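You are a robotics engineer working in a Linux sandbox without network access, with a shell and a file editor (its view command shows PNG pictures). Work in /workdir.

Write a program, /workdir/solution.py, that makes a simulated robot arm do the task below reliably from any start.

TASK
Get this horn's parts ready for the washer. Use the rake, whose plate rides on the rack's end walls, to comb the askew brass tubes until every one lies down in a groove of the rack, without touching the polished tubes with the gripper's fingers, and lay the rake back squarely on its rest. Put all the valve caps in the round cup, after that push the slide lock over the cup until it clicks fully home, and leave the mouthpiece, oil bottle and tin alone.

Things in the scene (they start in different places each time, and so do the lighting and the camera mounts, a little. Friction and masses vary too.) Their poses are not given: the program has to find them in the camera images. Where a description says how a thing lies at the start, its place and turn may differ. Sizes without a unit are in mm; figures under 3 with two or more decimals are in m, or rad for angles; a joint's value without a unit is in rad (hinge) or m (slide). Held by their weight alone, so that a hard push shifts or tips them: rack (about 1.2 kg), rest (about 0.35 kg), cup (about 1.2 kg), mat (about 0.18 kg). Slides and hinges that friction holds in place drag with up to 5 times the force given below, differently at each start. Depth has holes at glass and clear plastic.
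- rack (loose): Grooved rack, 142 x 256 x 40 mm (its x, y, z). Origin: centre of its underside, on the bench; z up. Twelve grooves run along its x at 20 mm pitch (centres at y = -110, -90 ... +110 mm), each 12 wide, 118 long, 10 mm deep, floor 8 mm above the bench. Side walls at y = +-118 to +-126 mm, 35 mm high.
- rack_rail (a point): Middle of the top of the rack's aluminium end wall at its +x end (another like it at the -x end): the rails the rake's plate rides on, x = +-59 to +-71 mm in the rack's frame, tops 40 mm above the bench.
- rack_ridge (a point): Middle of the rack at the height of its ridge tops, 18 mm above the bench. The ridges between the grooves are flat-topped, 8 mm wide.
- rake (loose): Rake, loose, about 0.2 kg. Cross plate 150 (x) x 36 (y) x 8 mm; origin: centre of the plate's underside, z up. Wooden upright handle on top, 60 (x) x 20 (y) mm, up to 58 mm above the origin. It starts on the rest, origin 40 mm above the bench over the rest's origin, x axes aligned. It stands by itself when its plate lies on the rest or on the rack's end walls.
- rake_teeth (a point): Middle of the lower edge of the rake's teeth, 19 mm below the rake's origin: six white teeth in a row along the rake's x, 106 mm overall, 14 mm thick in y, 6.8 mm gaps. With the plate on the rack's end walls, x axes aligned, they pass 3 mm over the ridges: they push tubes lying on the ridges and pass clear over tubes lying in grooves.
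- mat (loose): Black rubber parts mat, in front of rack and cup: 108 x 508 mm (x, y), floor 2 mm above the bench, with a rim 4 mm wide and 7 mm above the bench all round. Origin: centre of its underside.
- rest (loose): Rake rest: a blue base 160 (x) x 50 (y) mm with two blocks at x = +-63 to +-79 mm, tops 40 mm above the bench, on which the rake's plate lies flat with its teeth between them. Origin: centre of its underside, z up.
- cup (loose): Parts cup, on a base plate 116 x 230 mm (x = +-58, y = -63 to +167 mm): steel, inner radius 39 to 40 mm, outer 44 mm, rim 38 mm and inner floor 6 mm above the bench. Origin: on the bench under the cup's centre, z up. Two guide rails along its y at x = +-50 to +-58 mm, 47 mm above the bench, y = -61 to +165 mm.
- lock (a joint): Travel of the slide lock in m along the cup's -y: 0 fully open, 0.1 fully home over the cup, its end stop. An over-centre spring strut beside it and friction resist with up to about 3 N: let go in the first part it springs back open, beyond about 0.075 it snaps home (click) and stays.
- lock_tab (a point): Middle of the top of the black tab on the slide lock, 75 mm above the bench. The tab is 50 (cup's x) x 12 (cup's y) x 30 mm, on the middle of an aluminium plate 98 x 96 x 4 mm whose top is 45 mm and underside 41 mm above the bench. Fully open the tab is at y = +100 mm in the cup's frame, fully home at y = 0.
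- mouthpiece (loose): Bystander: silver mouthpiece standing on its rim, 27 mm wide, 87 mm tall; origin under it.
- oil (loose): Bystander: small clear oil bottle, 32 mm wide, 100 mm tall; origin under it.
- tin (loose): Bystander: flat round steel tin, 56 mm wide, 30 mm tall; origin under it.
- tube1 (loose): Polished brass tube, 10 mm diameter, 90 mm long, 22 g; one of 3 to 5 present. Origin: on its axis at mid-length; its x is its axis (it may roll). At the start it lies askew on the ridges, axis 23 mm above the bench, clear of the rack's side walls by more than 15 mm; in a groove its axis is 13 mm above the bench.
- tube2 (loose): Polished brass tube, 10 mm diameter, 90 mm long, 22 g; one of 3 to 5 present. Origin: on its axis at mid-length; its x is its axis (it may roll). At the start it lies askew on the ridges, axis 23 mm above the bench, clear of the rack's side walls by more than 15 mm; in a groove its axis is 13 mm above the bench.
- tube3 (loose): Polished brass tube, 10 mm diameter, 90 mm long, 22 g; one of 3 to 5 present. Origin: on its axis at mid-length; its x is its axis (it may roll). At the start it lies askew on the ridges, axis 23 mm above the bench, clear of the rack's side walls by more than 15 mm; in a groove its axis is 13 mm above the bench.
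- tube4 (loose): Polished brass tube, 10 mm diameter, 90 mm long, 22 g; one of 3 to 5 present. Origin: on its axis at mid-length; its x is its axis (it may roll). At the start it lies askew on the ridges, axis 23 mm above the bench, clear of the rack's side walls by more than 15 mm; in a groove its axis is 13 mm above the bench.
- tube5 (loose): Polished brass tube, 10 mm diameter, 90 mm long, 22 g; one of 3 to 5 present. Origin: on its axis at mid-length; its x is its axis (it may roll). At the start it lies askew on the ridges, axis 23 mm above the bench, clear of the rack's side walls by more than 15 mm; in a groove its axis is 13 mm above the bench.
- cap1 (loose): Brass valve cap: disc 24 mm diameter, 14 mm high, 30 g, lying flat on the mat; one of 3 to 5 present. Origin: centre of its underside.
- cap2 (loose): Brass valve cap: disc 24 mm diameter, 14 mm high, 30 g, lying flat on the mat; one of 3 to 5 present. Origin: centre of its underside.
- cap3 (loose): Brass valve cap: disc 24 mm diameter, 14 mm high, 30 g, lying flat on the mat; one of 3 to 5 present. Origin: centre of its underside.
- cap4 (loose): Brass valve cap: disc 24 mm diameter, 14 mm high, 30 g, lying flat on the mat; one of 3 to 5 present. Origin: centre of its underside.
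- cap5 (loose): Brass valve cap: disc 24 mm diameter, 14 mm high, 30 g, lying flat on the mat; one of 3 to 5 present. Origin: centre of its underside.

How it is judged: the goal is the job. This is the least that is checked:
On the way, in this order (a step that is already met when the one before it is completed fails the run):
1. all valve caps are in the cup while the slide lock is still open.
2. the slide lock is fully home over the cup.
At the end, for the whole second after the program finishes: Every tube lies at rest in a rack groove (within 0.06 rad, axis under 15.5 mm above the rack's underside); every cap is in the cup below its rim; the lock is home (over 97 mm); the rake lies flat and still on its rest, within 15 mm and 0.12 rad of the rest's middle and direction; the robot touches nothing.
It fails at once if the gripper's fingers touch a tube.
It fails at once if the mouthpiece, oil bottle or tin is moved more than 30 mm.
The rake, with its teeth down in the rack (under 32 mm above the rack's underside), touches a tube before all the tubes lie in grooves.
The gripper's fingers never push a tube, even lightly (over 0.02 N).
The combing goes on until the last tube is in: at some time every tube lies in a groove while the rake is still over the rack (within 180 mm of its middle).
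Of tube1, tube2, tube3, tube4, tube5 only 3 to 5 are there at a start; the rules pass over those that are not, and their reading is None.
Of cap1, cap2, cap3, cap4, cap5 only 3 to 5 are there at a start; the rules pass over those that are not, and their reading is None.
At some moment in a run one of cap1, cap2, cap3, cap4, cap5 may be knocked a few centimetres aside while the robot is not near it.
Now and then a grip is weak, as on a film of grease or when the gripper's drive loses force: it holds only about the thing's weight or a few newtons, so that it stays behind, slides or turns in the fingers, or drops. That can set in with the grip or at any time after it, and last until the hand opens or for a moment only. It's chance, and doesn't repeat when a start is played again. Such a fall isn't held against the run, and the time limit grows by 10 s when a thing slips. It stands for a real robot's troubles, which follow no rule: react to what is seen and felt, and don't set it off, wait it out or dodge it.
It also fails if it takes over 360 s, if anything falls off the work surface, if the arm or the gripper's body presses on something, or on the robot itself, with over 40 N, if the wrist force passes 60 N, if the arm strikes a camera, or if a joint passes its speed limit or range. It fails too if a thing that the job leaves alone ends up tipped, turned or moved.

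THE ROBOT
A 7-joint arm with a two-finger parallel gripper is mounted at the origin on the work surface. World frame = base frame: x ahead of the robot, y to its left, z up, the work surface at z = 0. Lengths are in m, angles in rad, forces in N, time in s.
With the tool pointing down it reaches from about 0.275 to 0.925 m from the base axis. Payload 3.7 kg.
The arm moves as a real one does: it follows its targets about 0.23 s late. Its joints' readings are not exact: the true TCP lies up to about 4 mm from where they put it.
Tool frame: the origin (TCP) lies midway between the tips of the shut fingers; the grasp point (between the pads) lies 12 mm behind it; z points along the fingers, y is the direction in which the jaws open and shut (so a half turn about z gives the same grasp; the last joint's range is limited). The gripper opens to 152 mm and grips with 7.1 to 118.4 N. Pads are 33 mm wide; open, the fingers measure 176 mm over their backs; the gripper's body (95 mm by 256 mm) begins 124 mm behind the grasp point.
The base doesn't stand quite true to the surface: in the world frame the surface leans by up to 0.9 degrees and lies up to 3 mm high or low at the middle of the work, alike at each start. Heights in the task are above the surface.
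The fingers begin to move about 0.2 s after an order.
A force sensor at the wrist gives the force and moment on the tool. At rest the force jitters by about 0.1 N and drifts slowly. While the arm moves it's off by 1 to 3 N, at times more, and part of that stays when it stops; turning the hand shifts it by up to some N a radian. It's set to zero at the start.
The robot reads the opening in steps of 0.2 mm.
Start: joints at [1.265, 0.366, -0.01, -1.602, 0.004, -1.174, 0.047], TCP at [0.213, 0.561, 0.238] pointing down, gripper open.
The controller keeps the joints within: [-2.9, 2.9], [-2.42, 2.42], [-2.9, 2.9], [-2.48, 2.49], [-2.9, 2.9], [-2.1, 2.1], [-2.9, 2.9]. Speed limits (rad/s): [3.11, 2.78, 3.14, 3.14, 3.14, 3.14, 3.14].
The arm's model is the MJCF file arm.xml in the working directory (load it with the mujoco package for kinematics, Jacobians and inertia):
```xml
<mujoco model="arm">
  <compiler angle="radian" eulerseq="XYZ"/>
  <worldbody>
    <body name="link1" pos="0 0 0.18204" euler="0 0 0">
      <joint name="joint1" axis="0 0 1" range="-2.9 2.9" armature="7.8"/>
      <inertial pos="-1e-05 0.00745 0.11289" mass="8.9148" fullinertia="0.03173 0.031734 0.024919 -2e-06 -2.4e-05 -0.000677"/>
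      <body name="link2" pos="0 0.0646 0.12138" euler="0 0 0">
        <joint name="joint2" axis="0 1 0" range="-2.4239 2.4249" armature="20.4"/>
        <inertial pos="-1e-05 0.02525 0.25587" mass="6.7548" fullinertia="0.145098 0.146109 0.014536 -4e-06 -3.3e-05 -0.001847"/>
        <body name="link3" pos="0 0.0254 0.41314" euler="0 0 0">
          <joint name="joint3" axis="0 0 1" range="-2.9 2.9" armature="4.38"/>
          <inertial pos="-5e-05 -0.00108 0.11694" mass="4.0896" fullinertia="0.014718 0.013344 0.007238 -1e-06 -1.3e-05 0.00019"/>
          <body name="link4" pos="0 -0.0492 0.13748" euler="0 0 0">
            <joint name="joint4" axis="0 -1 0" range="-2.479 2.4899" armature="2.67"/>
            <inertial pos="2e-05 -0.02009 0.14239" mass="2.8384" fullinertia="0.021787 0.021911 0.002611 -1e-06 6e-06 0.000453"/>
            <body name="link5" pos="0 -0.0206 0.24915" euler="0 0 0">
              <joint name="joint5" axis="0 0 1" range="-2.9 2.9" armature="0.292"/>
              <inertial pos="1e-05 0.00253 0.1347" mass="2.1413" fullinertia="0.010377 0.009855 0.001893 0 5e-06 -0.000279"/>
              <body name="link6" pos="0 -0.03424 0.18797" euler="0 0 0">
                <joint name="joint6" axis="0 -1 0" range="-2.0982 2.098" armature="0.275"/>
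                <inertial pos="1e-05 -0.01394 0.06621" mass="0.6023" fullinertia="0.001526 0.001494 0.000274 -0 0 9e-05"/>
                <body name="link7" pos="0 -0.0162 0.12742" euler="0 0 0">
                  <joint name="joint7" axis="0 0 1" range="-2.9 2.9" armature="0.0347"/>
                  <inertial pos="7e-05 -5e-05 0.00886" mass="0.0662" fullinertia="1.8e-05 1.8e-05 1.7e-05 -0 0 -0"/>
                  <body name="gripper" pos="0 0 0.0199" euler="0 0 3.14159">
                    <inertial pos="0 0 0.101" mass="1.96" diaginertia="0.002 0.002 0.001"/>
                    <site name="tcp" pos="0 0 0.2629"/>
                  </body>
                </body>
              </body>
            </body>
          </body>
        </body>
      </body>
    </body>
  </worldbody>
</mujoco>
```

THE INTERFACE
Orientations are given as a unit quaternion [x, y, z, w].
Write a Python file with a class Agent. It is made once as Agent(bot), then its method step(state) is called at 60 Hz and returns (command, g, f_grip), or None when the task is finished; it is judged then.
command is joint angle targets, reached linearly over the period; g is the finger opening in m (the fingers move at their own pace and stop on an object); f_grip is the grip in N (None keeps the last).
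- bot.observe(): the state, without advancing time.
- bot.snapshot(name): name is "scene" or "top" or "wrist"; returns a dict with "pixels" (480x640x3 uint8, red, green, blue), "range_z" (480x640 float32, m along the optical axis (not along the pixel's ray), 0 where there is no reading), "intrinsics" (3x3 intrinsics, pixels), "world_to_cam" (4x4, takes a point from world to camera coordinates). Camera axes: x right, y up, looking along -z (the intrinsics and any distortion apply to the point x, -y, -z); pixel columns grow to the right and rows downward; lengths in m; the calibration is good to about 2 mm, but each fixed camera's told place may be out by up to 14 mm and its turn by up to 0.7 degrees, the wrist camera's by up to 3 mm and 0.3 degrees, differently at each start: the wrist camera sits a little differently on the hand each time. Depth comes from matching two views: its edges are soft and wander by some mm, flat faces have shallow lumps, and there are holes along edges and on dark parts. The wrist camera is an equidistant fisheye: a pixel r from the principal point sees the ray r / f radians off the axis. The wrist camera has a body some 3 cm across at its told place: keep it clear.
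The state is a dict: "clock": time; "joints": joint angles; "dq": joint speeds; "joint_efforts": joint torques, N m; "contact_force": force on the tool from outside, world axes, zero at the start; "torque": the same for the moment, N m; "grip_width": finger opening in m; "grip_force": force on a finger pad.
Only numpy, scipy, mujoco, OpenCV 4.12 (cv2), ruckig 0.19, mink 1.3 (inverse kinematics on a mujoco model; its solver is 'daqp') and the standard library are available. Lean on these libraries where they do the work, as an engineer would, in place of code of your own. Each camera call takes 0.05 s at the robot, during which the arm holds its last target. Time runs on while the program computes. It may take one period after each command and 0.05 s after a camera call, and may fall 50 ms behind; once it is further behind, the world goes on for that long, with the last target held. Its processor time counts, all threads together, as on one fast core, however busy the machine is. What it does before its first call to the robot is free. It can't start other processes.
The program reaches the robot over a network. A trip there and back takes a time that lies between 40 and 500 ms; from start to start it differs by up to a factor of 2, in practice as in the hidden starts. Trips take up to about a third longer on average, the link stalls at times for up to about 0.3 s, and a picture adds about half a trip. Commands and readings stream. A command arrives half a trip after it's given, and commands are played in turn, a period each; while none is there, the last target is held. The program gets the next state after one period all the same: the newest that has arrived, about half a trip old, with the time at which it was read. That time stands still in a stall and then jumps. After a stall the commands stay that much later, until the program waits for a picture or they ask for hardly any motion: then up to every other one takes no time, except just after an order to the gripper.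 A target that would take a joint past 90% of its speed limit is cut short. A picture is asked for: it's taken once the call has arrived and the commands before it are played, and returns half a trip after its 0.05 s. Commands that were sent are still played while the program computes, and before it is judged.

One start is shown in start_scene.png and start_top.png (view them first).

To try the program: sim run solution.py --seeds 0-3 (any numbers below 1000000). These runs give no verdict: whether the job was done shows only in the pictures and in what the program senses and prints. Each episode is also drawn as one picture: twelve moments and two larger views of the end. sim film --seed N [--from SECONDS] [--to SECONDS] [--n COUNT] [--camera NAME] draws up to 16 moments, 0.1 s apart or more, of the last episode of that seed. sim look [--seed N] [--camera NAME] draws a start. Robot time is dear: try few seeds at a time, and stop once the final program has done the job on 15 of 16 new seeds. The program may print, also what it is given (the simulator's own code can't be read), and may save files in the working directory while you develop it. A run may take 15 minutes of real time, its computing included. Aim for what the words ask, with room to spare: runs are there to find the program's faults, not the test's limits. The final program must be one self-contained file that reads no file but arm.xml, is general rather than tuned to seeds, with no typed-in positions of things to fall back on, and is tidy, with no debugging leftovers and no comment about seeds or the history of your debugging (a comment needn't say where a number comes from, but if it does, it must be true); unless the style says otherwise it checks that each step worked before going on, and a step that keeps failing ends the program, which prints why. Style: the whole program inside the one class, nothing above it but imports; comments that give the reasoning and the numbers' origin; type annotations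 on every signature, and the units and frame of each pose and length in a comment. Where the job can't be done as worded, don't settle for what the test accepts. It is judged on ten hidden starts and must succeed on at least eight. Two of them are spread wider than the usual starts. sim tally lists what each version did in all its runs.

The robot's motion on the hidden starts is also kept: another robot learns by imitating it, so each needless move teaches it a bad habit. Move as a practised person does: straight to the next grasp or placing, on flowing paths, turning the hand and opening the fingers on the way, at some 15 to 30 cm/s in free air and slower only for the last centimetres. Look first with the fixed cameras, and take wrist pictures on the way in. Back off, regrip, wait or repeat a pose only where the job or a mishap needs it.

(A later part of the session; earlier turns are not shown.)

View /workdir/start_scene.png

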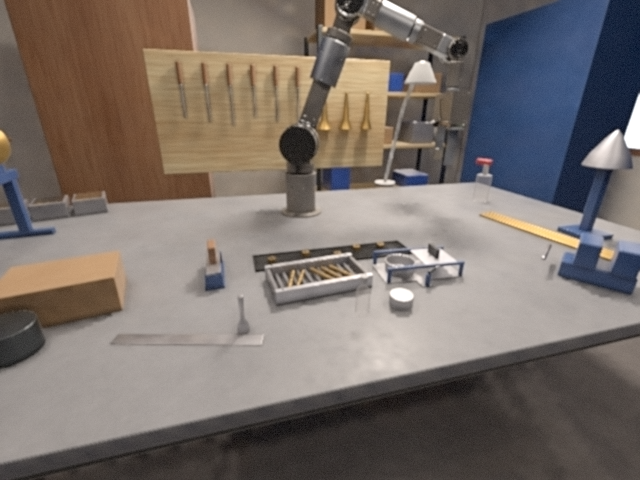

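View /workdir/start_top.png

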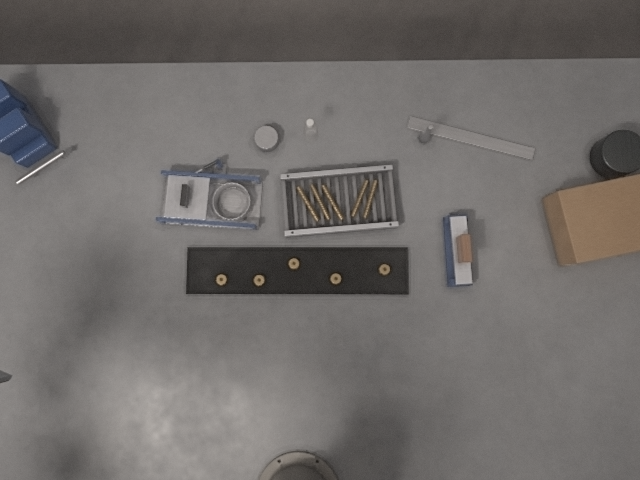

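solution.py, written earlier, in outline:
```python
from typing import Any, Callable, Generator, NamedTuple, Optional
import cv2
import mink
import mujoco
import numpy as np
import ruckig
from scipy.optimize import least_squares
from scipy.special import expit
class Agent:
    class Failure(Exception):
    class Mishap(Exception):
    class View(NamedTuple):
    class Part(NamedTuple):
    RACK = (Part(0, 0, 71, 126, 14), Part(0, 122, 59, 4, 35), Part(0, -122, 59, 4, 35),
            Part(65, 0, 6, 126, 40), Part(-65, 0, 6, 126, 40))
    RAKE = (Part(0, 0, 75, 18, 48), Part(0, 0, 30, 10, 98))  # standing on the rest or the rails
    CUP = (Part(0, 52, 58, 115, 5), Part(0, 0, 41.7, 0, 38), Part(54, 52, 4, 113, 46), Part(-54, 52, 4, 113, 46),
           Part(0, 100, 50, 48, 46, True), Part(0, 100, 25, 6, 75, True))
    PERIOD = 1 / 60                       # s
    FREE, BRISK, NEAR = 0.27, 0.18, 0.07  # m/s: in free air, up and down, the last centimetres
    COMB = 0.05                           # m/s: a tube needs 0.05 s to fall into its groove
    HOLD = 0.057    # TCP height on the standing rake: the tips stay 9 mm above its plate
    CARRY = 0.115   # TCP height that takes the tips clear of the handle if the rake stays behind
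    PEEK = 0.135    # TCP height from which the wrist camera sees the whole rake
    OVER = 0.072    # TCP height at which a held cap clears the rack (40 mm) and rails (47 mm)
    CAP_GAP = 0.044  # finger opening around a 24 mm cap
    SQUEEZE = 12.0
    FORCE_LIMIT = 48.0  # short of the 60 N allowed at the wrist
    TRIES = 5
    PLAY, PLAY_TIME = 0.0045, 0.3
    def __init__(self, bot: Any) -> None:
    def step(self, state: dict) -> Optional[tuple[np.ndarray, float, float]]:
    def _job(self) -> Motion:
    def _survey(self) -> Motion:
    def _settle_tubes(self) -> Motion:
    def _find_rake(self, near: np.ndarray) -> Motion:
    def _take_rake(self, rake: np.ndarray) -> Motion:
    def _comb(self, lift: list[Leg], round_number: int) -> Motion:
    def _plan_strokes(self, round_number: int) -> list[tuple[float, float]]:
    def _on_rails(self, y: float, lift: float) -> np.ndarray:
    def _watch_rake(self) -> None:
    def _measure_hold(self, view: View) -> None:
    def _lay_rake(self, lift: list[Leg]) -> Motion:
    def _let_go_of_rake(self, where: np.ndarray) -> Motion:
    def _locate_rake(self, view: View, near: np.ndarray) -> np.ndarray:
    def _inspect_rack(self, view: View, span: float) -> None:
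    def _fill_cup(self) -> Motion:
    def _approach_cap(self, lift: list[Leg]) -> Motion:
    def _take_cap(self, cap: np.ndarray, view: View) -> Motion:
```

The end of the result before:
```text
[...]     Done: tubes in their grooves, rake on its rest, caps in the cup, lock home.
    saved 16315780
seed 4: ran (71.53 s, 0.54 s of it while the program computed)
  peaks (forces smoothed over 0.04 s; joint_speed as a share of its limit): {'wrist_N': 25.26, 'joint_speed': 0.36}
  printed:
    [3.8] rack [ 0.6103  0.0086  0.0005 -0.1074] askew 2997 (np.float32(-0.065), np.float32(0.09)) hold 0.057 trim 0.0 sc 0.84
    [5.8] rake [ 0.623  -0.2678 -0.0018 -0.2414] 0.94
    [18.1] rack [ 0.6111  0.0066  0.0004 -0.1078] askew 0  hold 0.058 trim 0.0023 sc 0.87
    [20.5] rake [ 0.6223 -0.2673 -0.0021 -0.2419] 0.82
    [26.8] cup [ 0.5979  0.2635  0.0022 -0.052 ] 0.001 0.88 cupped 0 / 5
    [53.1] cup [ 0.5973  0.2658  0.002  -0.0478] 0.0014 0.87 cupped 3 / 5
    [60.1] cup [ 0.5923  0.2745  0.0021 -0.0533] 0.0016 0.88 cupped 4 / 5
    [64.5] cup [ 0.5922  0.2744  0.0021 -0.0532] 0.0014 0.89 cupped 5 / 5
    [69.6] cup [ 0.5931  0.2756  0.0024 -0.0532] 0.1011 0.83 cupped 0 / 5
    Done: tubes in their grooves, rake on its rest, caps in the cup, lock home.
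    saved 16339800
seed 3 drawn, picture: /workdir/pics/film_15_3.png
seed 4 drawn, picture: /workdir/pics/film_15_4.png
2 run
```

```bash
cd /workdir; python show.py 16339800
```

View /workdir/pics/a.png

View /workdir/pics/b.png

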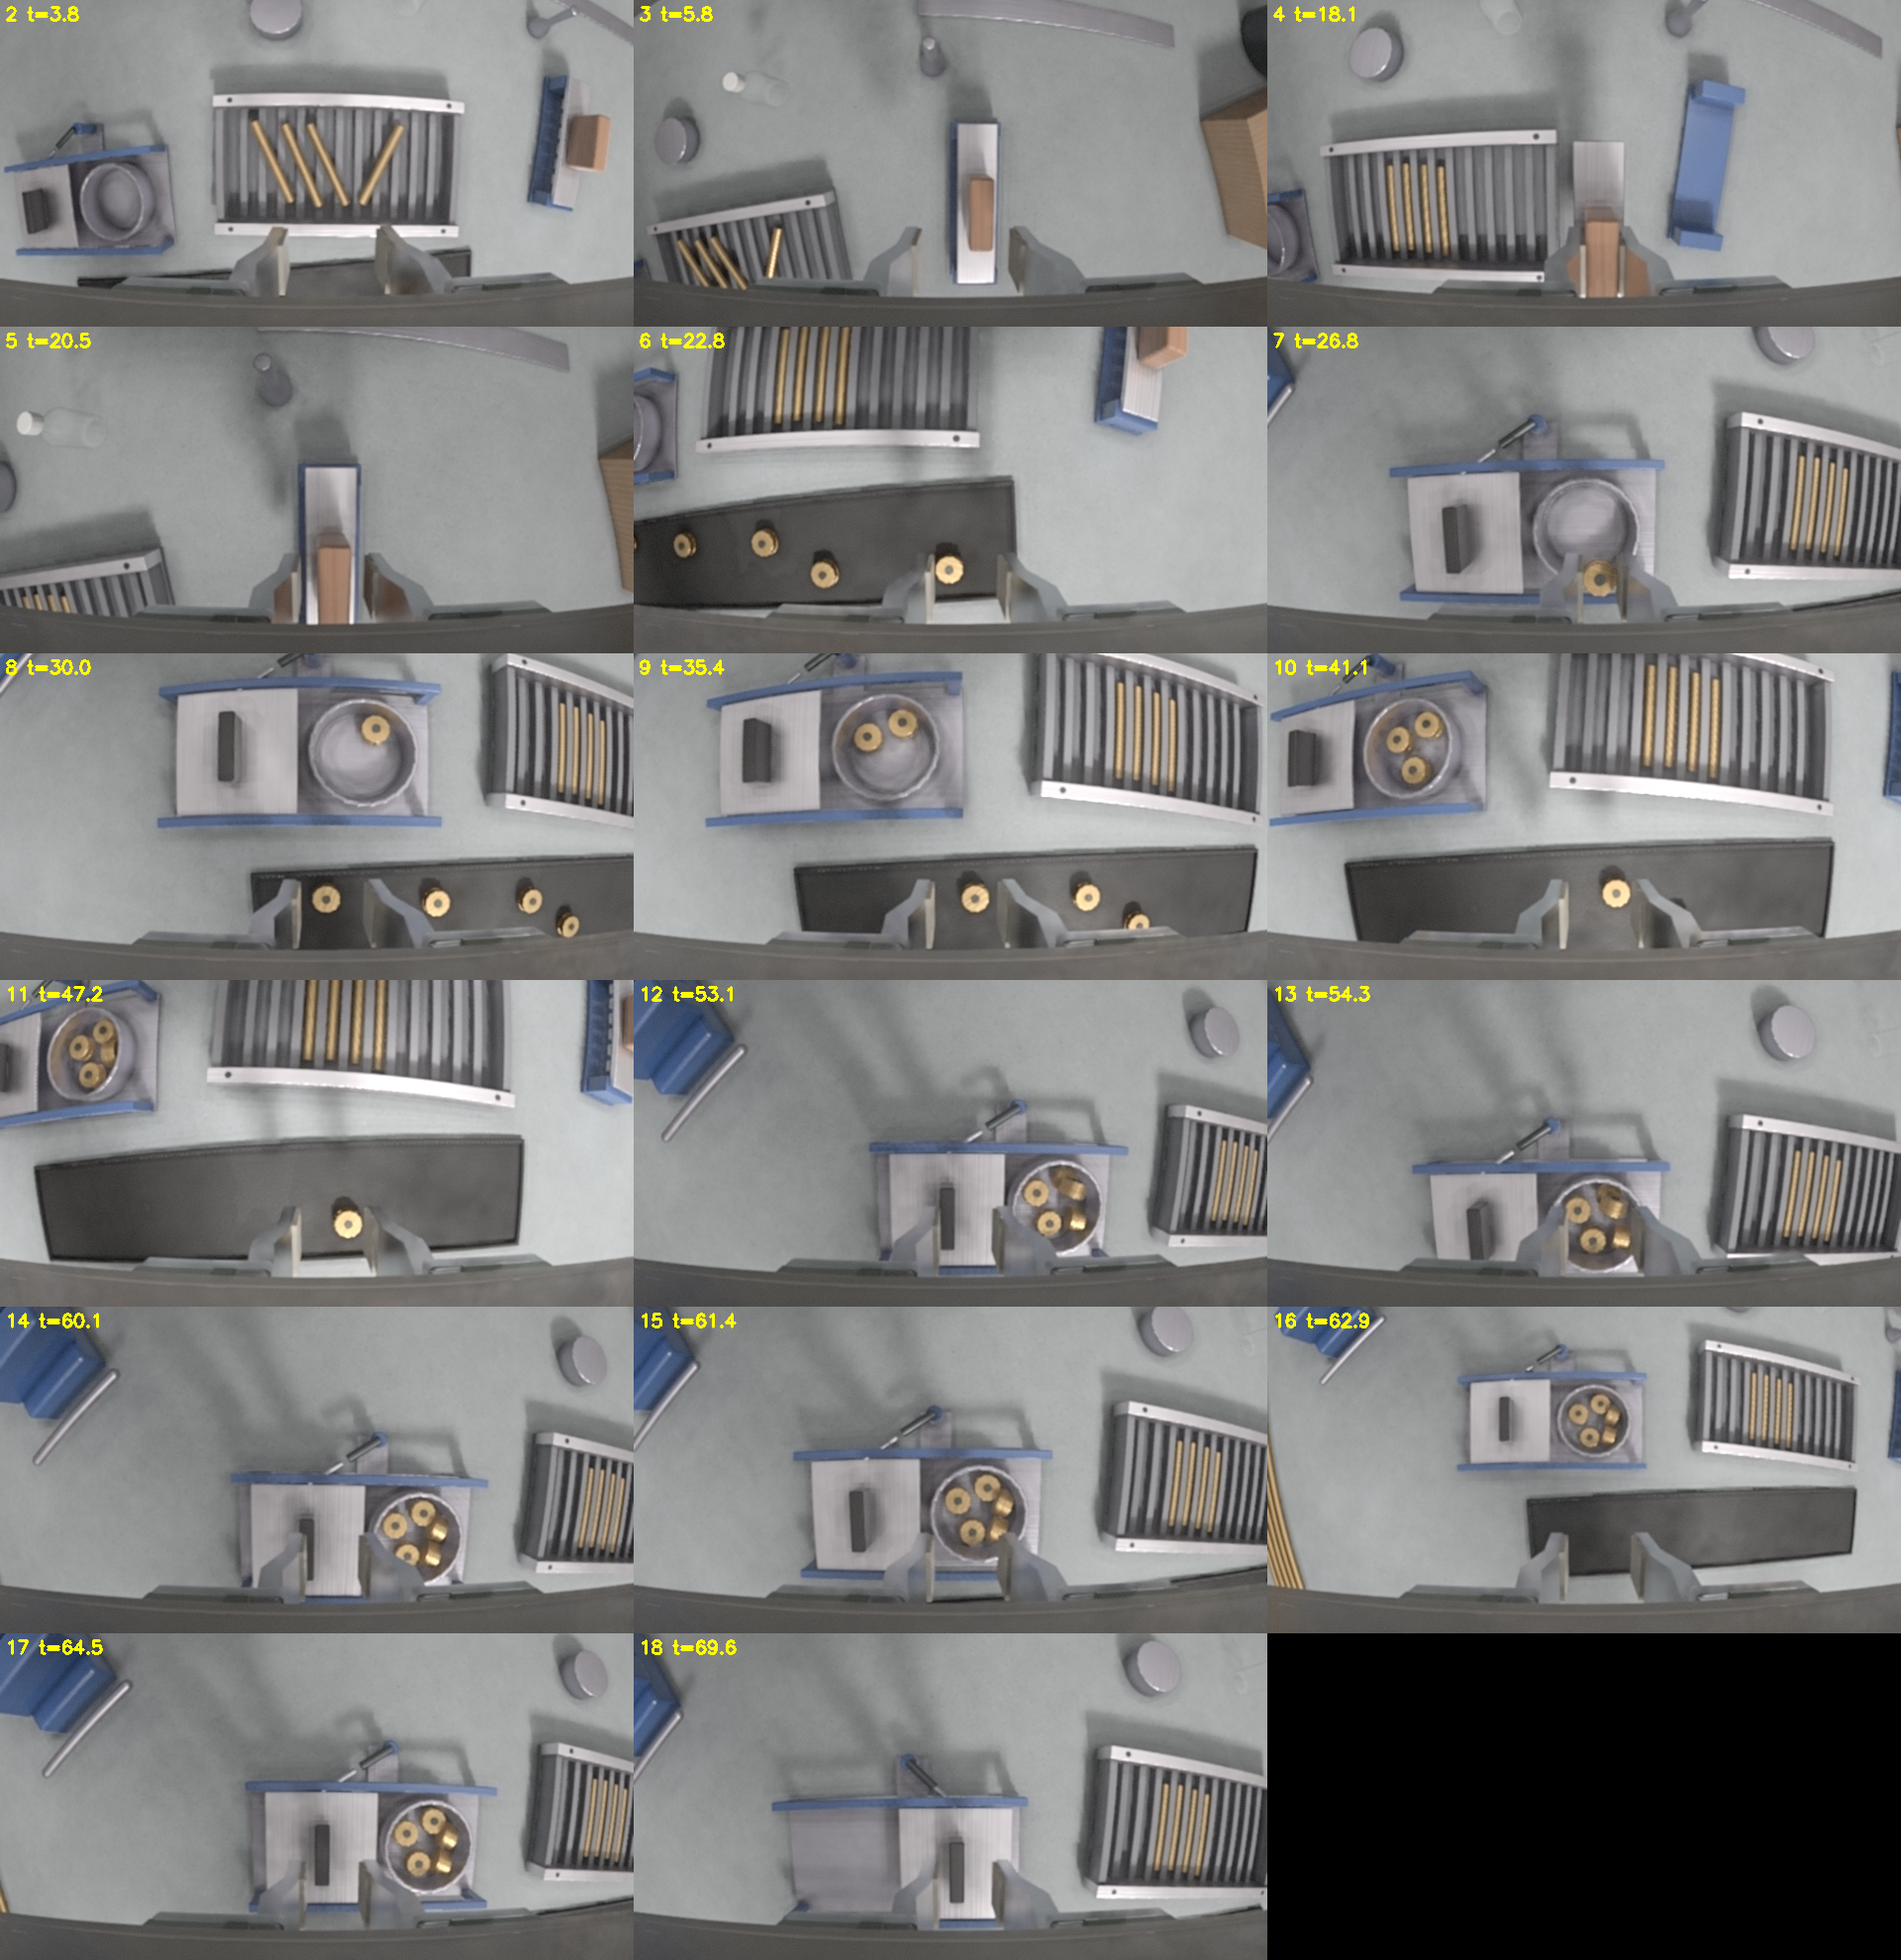

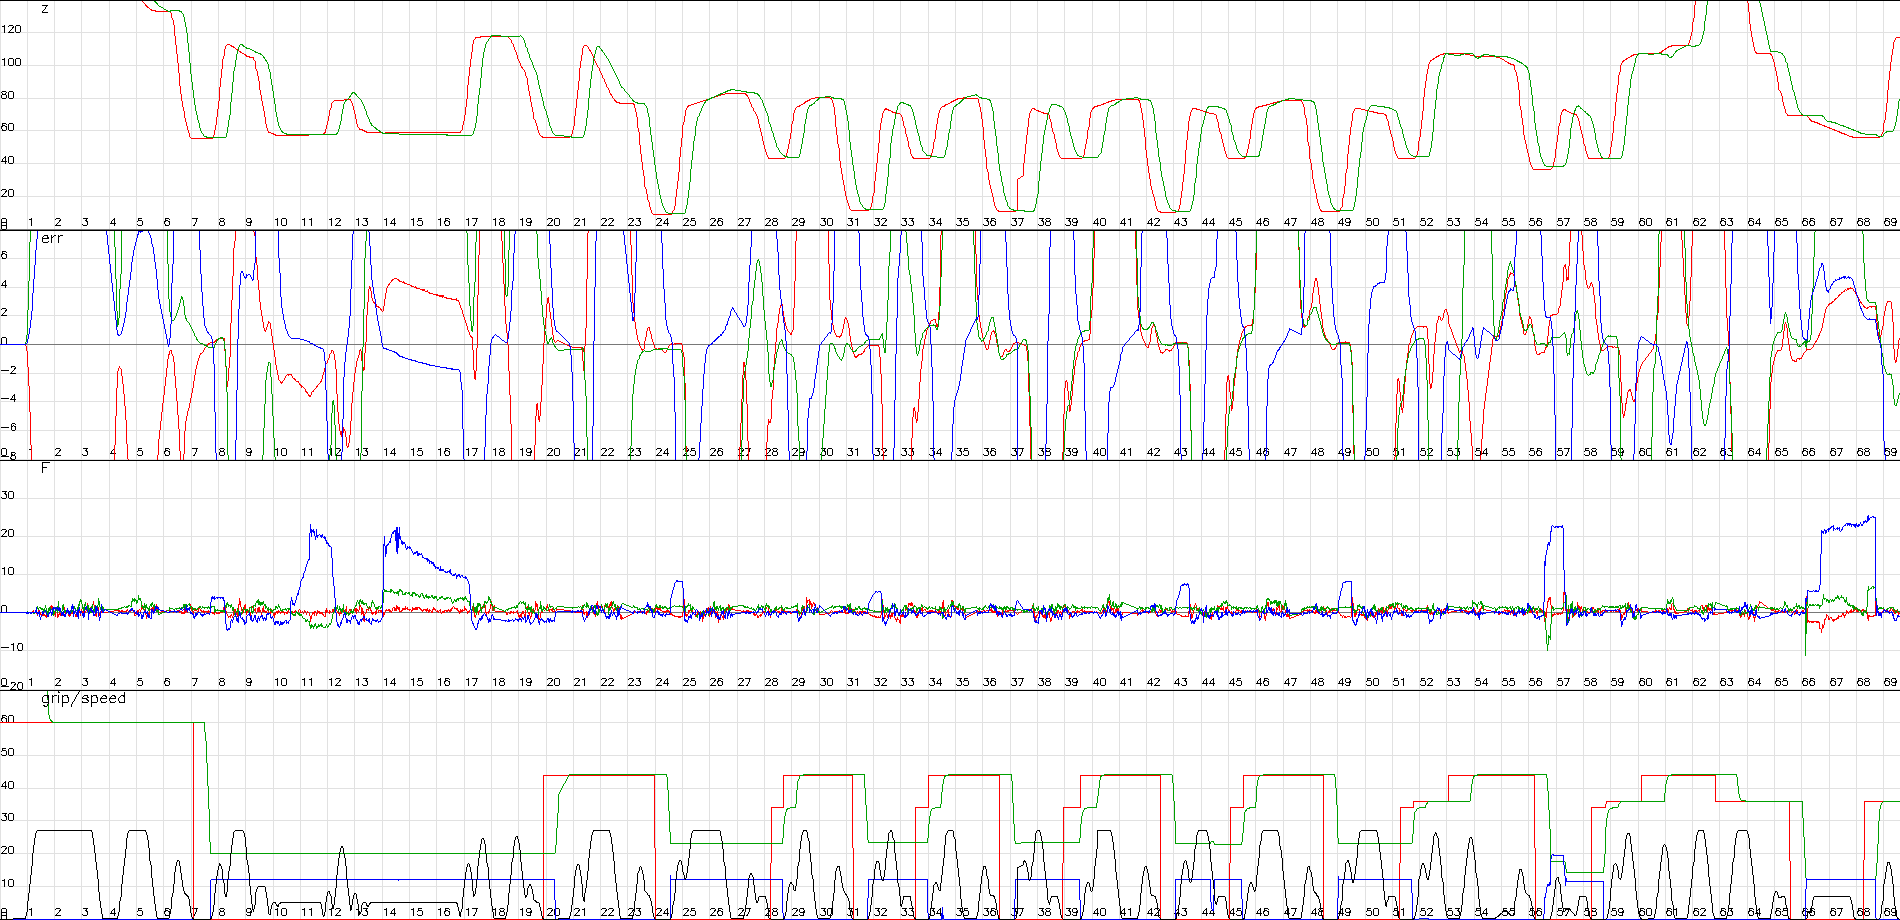

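```bash
cd /workdir; cat > capsv.py <<'E'
import pickle,numpy as np,sys
np.set_printoptions(precision=1,suppress=True,linewidth=200)
from solution import Agent
for f in sys.argv[1:]:
    shots,L,X=pickle.load(open(f'data/{f}.pkl','rb'))
    a=Agent(None);a.eye_shift=X['eye_shift'];a.rack=X['rack'];a.cap_count=5
    for i,s in enumerate(shots[5:],5):
        v=a._view(s[1],'wrist');a.cup=X['cup']
        try: tr=a._locate_cup(v,(0,))
        except Exception: continue
        lo,c=a._find_caps(v);print(f,i,round(s[2]['clock'],1),a.cup[:2]*1e3,np.array(a._within(a.cup,v.eye))*1e3,[x*1e3 for x in c])
    k=np.flatnonzero((L[1:,16]>.0245)&(L[:-1,16]<=.0245)&(L[1:,15]<.035)&(L[1:,15]>.03))
    for j in k: print('release',L[j,0],L[j,5:8]*1e3,np.array(a._within(a.cup,L[j,5:7]))*1e3,(L[j,5:8]-L[j,1:4])*1e3, L[j-3:j+8,16]*1e3)
E
python capsv.py 16339800 16315780; sim film --seed 4 --from 28.0 --to 29.1 --n 12 --camera wrist
```

```bash
cd /workdir; ls -t pics | head -3
```

```text
16339800 5 20.5 [565.1 247.6] [ 236.5 -483.2] []
16339800 6 22.8 [598.5 259. ] [ -74.2 -351.5] []
16339800 7 26.8 [597.9 263.5] [46.1  1. ] []
16339800 8 30.0 [597.4 264.2] [-38.2  36.4] [array([ 22.4, -11.8], dtype=float32)]
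16339800 9 35.4 [597.7 263.5] [-43. -51.] [array([10.5, 17.1], dtype=float32), array([ 21.8, -11.2], dtype=float32)]
16339800 10 41.1 [598.1 262.2] [ -47.9 -148.3] [array([-18.6,   0.4], dtype=float32), array([ 21.6, -12. ], dtype=float32), array([11.1, 17.5], dtype=float32)]
16339800 11 47.2 [598.2 261.7] [ -75.  -208.2] [array([-18.2,   2.3], dtype=float32), array([ -1.2, -23.6], dtype=float32), array([ 21.7, -12.5], dtype=float32), array([11. , 16.9], dtype=float32)]
16339800 12 53.1 [597.3 265.8] [72.2 95.8] [array([11.4, 17.5], dtype=float32), array([-17.5,   3.3], dtype=float32), array([-14.9, -23.9], dtype=float32)]
16339800 13 54.3 [598.3 264.7] [87.  10.9] [array([11.7, 16.7], dtype=float32), array([-17.8,   3.5], dtype=float32), array([-13.8, -22.1], dtype=float32)]
16339800 14 60.1 [592.3 274.6] [75.  90.7] [array([10.7, 18.7], dtype=float32), array([ 20.4, -10.5], dtype=float32), array([-17.4, -17.2], dtype=float32), array([  5.4, -21.4], dtype=float32)]
16339800 15 61.4 [592.7 273.3] [54.  25.8] [array([10. , 18.6], dtype=float32), array([-19. ,   5.4], dtype=float32), array([21.2, -9.7], dtype=float32), array([  7.3, -22. ], dtype=float32)]
16339800 16 62.9 [591.9 273.8] [-39.6   9.8] [array([ 9.9, 19.2], dtype=float32), array([-19.9,   4.2], dtype=float32), array([21.2, -8.2], dtype=float32), array([-18.1, -18.3], dtype=float32), array([  7.4, -22.1], dtype=float32)]
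16339800 17 64.5 [592.3 274.4] [ 61.4 103.6] [array([10.2, 19.2], dtype=float32), array([-19.2,   5.4], dtype=float32), array([ 20.5, -10.2], dtype=float32), array([-16.9, -17.5], dtype=float32), array([  8. , -21.7], dtype=float32)]
release 28.675 [622.9 262.5  45.4] [ 30.5 -11.5] [2.5 0.2 2.2] [23.2 23.2 23.2 23.5 25.9 28.1 29.9 31.  32.  32.6 32.9]
release 33.975 [607.  285.7  44.9] [13.4 10.9] [1.1 1.2 1.7] [23.4 23.4 23.4 23.5 25.9 28.1 29.9 31.  32.  32.6 32.9]
release 39.5417 [580.1 278.2  44.4] [-13.1   2. ] [-0.3  0.6  1.1] [23.4 23.4 23.4 23.4 25.9 28.1 29.9 31.2 32.  32.6 32.9]
release 45.5083 [579.9 251.6  44.6] [-11.9 -24.7] [0.8 0.3 1.4] [22.9 22.9 22.9 23.9 25.6 26.7 28.8 30.4 31.8 32.1 32.8]
release 51.725 [604.4 241.7  44.7] [ 13.1 -33.2] [ 0.7 -0.1  1.5] [23.2 23.2 23.2 23.5 24.8 26.9 26.9 28.9 31.5 32.3 32.8]
release 58.8 [595.  244.9  43.1] [  3.5 -30.5] [-0.3  0.4  0.1] [16.7 17.8 21.8 23.4 26.4 29.4 30.2 31.3 31.8 32.9 33.2]
16315780 5 22.1 [601.2 187.6] [-145.1 -602.4] []
16315780 6 24.5 [631.2 207.2] [ -89.7 -317.4] []
16315780 7 28.4 [629.6 211.1] [42.7 -1.6] []
16315780 8 32.0 [630.2 208.9] [ -77.3 -130. ] [array([30. , -0.8], dtype=float32)]
16315780 9 33.2 [629.9 209.3] [-108.7  -66.1] [array([25.5,  0.3], dtype=float32)]
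16315780 10 39.3 [630.6 208.6] [ -66.8 -220.8] [array([-12.5,  16.7], dtype=float32), array([23.8,  0.7], dtype=float32)]
16315780 11 45.1 [628.6 214. ] [71.1 93.9] [array([-12. ,  16.2], dtype=float32), array([24.5,  0.3], dtype=float32), array([ -3.2, -27.5], dtype=float32)]
release 30.3167 [654.2 213.4  45.2] [24.8 -3.8] [2.2 0.9 2. ] [23.2 23.2 23.2 24.2 25.9 28.1 29.1 30.5 32.  32.6 32.9]
release 37.3917 [616.8 229.8  44.1] [-11.6  15. ] [-0.4 -0.   0.9] [23.2 23.2 23.2 24.  25.8 28.  28.  29.7 31.5 32.3 32.8]
release 43.825 [621.6 190.5  45.1] [ -9.2 -24.6] [ 2.1 -0.4  1.9] [23.4 23.4 23.4 23.7 25.  27.  28.1 29.9 31.5 32.3 32.6]
picture: /workdir/pics/part_1_4.png
```

```text
part_1_4.png
b.png
a.png
```

View /workdir/pics/part_1_4.png

```bash
cd /workdir; python - <<'E'
import pickle,numpy as np,cv2
np.set_printoptions(precision=1,suppress=True,linewidth=200)
shots,L,X=pickle.load(open('data/16339800.pkl','rb'))
for a,b in((28.4,29.5),(44.1,44.6),(45.2,46.2)):
    k=(L[:,0]>a)&(L[:,0]<b);print(np.c_[L[k,0],L[k,5:8]*1e3,L[k,9:12],L[k,15:17]*1e3,L[k,17]][::3])
ims=[cv2.resize(shots[i][1]['pixels'][r[0]:r[0]+160,r[1]:r[1]+160,::-1],None,fx=3,fy=3,interpolation=2) for i,r in((7,(150,240)),(8,(30,280)),(10,(30,60)),(11,(20,10)),(12,(170,350)),(13,(180,250)))]
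cv2.imwrite('pics/a.png',np.vstack([np.hstack(ims[:3]),np.hstack(ims[3:])]))
E
```

View /workdir/pics/a.png

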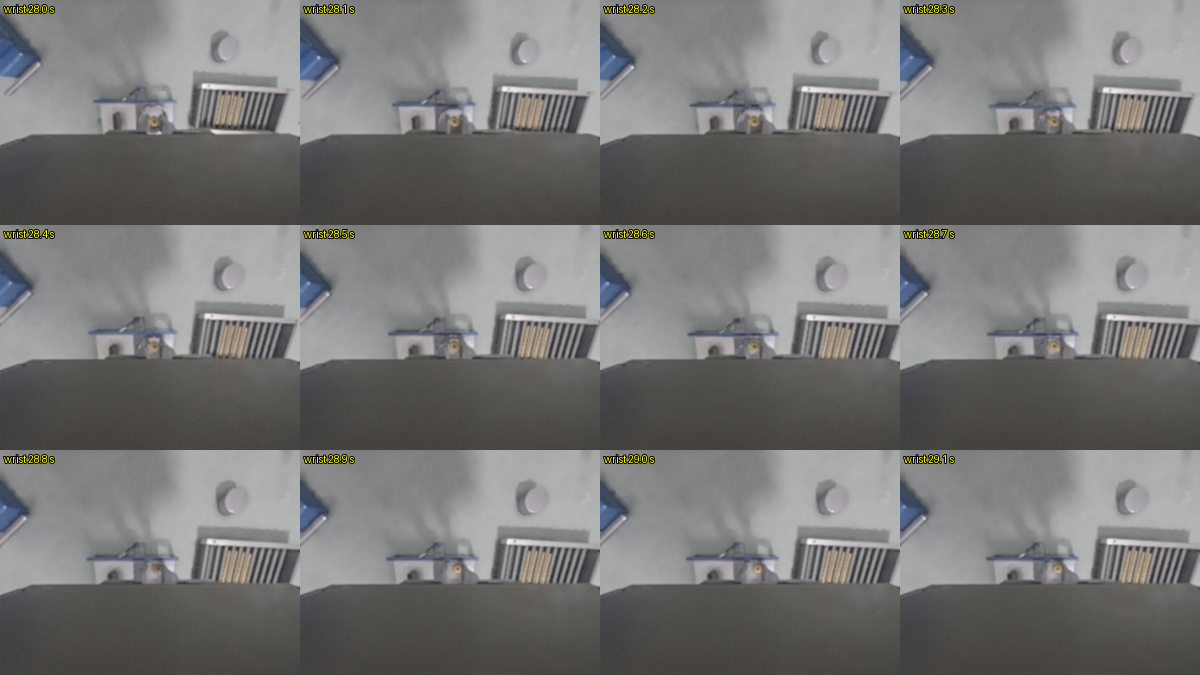

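```text
[[ 28.4 620.3 261.3  53.2   0.8   1.2   0.4  34.   23.2  12. ]
 [ 28.5 621.3 261.7  51.2   0.7   1.5  -0.7  34.   23.2  12. ]
 [ 28.5 622.1 262.1  49.1   0.    1.1  -1.   34.   23.2  12. ]
 [ 28.6 622.8 262.4  47.3  -0.1   1.2  -0.3  34.   23.2  12. ]
 [ 28.6 623.2 262.6  46.3  -0.2   1.3  -0.4  34.   23.2  12. ]
 [ 28.7 623.  262.6  45.5   0.2   0.9   0.2  34.   23.2  12. ]
 [ 28.7 622.4 262.3  44.9  -0.1   0.5   0.1  44.   28.1   0. ]
 [ 28.8 621.9 262.   44.4   0.1   1.3   0.1  44.   32.    0. ]
 [ 28.8 621.6 261.9  44.2   0.4   1.4  -0.3  44.   33.2   0. ]
 [ 28.9 621.4 261.8  44.    0.2   1.2   0.   44.   33.7   0. ]
 [ 28.9 621.2 261.7  43.9   0.3   1.1   0.   44.   33.9   0. ]
 [ 29.  621.1 261.6  43.7  -0.1   1.2   0.2  44.   34.    0. ]
 [ 29.  621.  261.6  43.6   0.1   1.5   0.   44.   34.    0. ]
 [ 29.1 621.  261.6  43.6   0.3   1.6   0.1  44.   34.    0. ]
 [ 29.1 621.  261.6  43.6   0.2   1.6   0.   44.   34.    0. ]
 [ 29.2 621.  261.6  43.6   0.2   1.6   0.3  44.   35.6   0. ]
 [ 29.2 620.5 261.3  43.6   0.7   1.8   0.1  44.   41.3   0. ]
 [ 29.3 618.5 260.5  44.1   0.3  -0.2  -1.3  44.   43.1   0. ]
 [ 29.3 617.  260.2  46.4  -0.9  -0.3  -1.6  44.   43.7   0. ]
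 [ 29.4 617.2 260.6  50.9   0.3   0.9  -1.3  44.   43.9   0. ]
 [ 29.4 617.8 260.9  56.3   1.4   1.7   0.3  44.   43.9   0. ]
 [ 29.5 617.4 261.1  61.4  -0.   -0.2  -0.2  44.   44.    0. ]]
[[ 44.1 468.7 102.1  67.1   0.2   0.2   0.1   0.   23.2  12. ]
 [ 44.2 474.1 108.3  70.7   0.9  -0.8   1.    0.   23.2  12. ]
 [ 44.2 480.4 115.9  73.2  -0.7  -0.4   0.2   0.   23.2  12. ]
 [ 44.3 487.  124.4  74.5  -1.1  -0.   -1.3   0.   23.2  12. ]
 [ 44.3 493.9 133.4  75.1  -1.1   0.6  -1.5   0.   23.2  12. ]
 [ 44.4 499.9 141.3  75.2   0.    1.2  -0.5   0.   23.5   6.4]
 [ 44.4 508.6 152.9  75.1  -0.5   1.1  -0.8   0.   23.7   2.8]
 [ 44.5 516.4 163.2  75.   -0.5   0.7  -0.9   0.   23.7   2.5]
 [ 44.5 523.  171.8  75.   -0.2   1.   -0.1   0.   22.9  12. ]
 [ 44.5 530.9 182.4  74.9   0.3   0.8  -0.6   0.   22.9  12. ]]
[[ 45.2 576.5 249.1  53.9   0.1   1.4   0.1  34.   22.9  12. ]
 [ 45.3 577.6 249.8  51.1   0.5   1.1  -0.4  34.   22.9  12. ]
 [ 45.3 578.4 250.4  48.6   0.8   1.2  -0.1  34.   22.9  12. ]
 [ 45.4 579.  250.9  46.8   0.4   0.9  -0.1  34.   22.9  12. ]
 [ 45.4 579.4 251.2  45.6   0.4   1.3  -0.9  34.   22.9  12. ]
 [ 45.5 579.7 251.4  44.9   0.    1.3  -0.2  34.   22.9  12. ]
 [ 45.5 580.  251.6  44.5   0.2   1.1   0.6  34.   25.6   0. ]
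 [ 45.6 580.1 251.7  44.4   0.3   1.1  -0.1  44.   30.4   0. ]
 [ 45.6 580.2 251.9  44.3   0.5   1.5   0.1  44.   32.8   0. ]
 [ 45.7 580.3 251.9  44.3   0.2   1.2   0.3  44.   33.5   0. ]
 [ 45.7 580.4 252.   44.2   0.4   1.2   0.4  44.   33.9   0. ]
 [ 45.8 580.4 252.   44.2   0.3   1.2   0.2  44.   34.    0. ]
 [ 45.8 580.4 252.   44.1   0.2   1.3   0.5  44.   34.    0. ]
 [ 45.9 580.3 252.   44.1   0.2   1.    0.3  44.   34.    0. ]
 [ 45.9 580.3 252.   44.    0.5   1.1   0.4  44.   34.    0. ]
 [ 46.  580.3 252.   44.1   0.2   1.2   0.3  44.   34.    0. ]
 [ 46.  580.3 252.   44.1  -0.    1.    0.3  44.   37.7   0. ]
 [ 46.1 579.2 251.4  44.1   0.2   1.7  -0.6  44.   42.1   0. ]
 [ 46.1 577.1 250.4  45.2  -0.4   0.5  -1.8  44.   43.4   0. ]
 [ 46.2 576.  249.9  48.3  -1.    0.3  -1.7  44.   43.7   0. ]]
```

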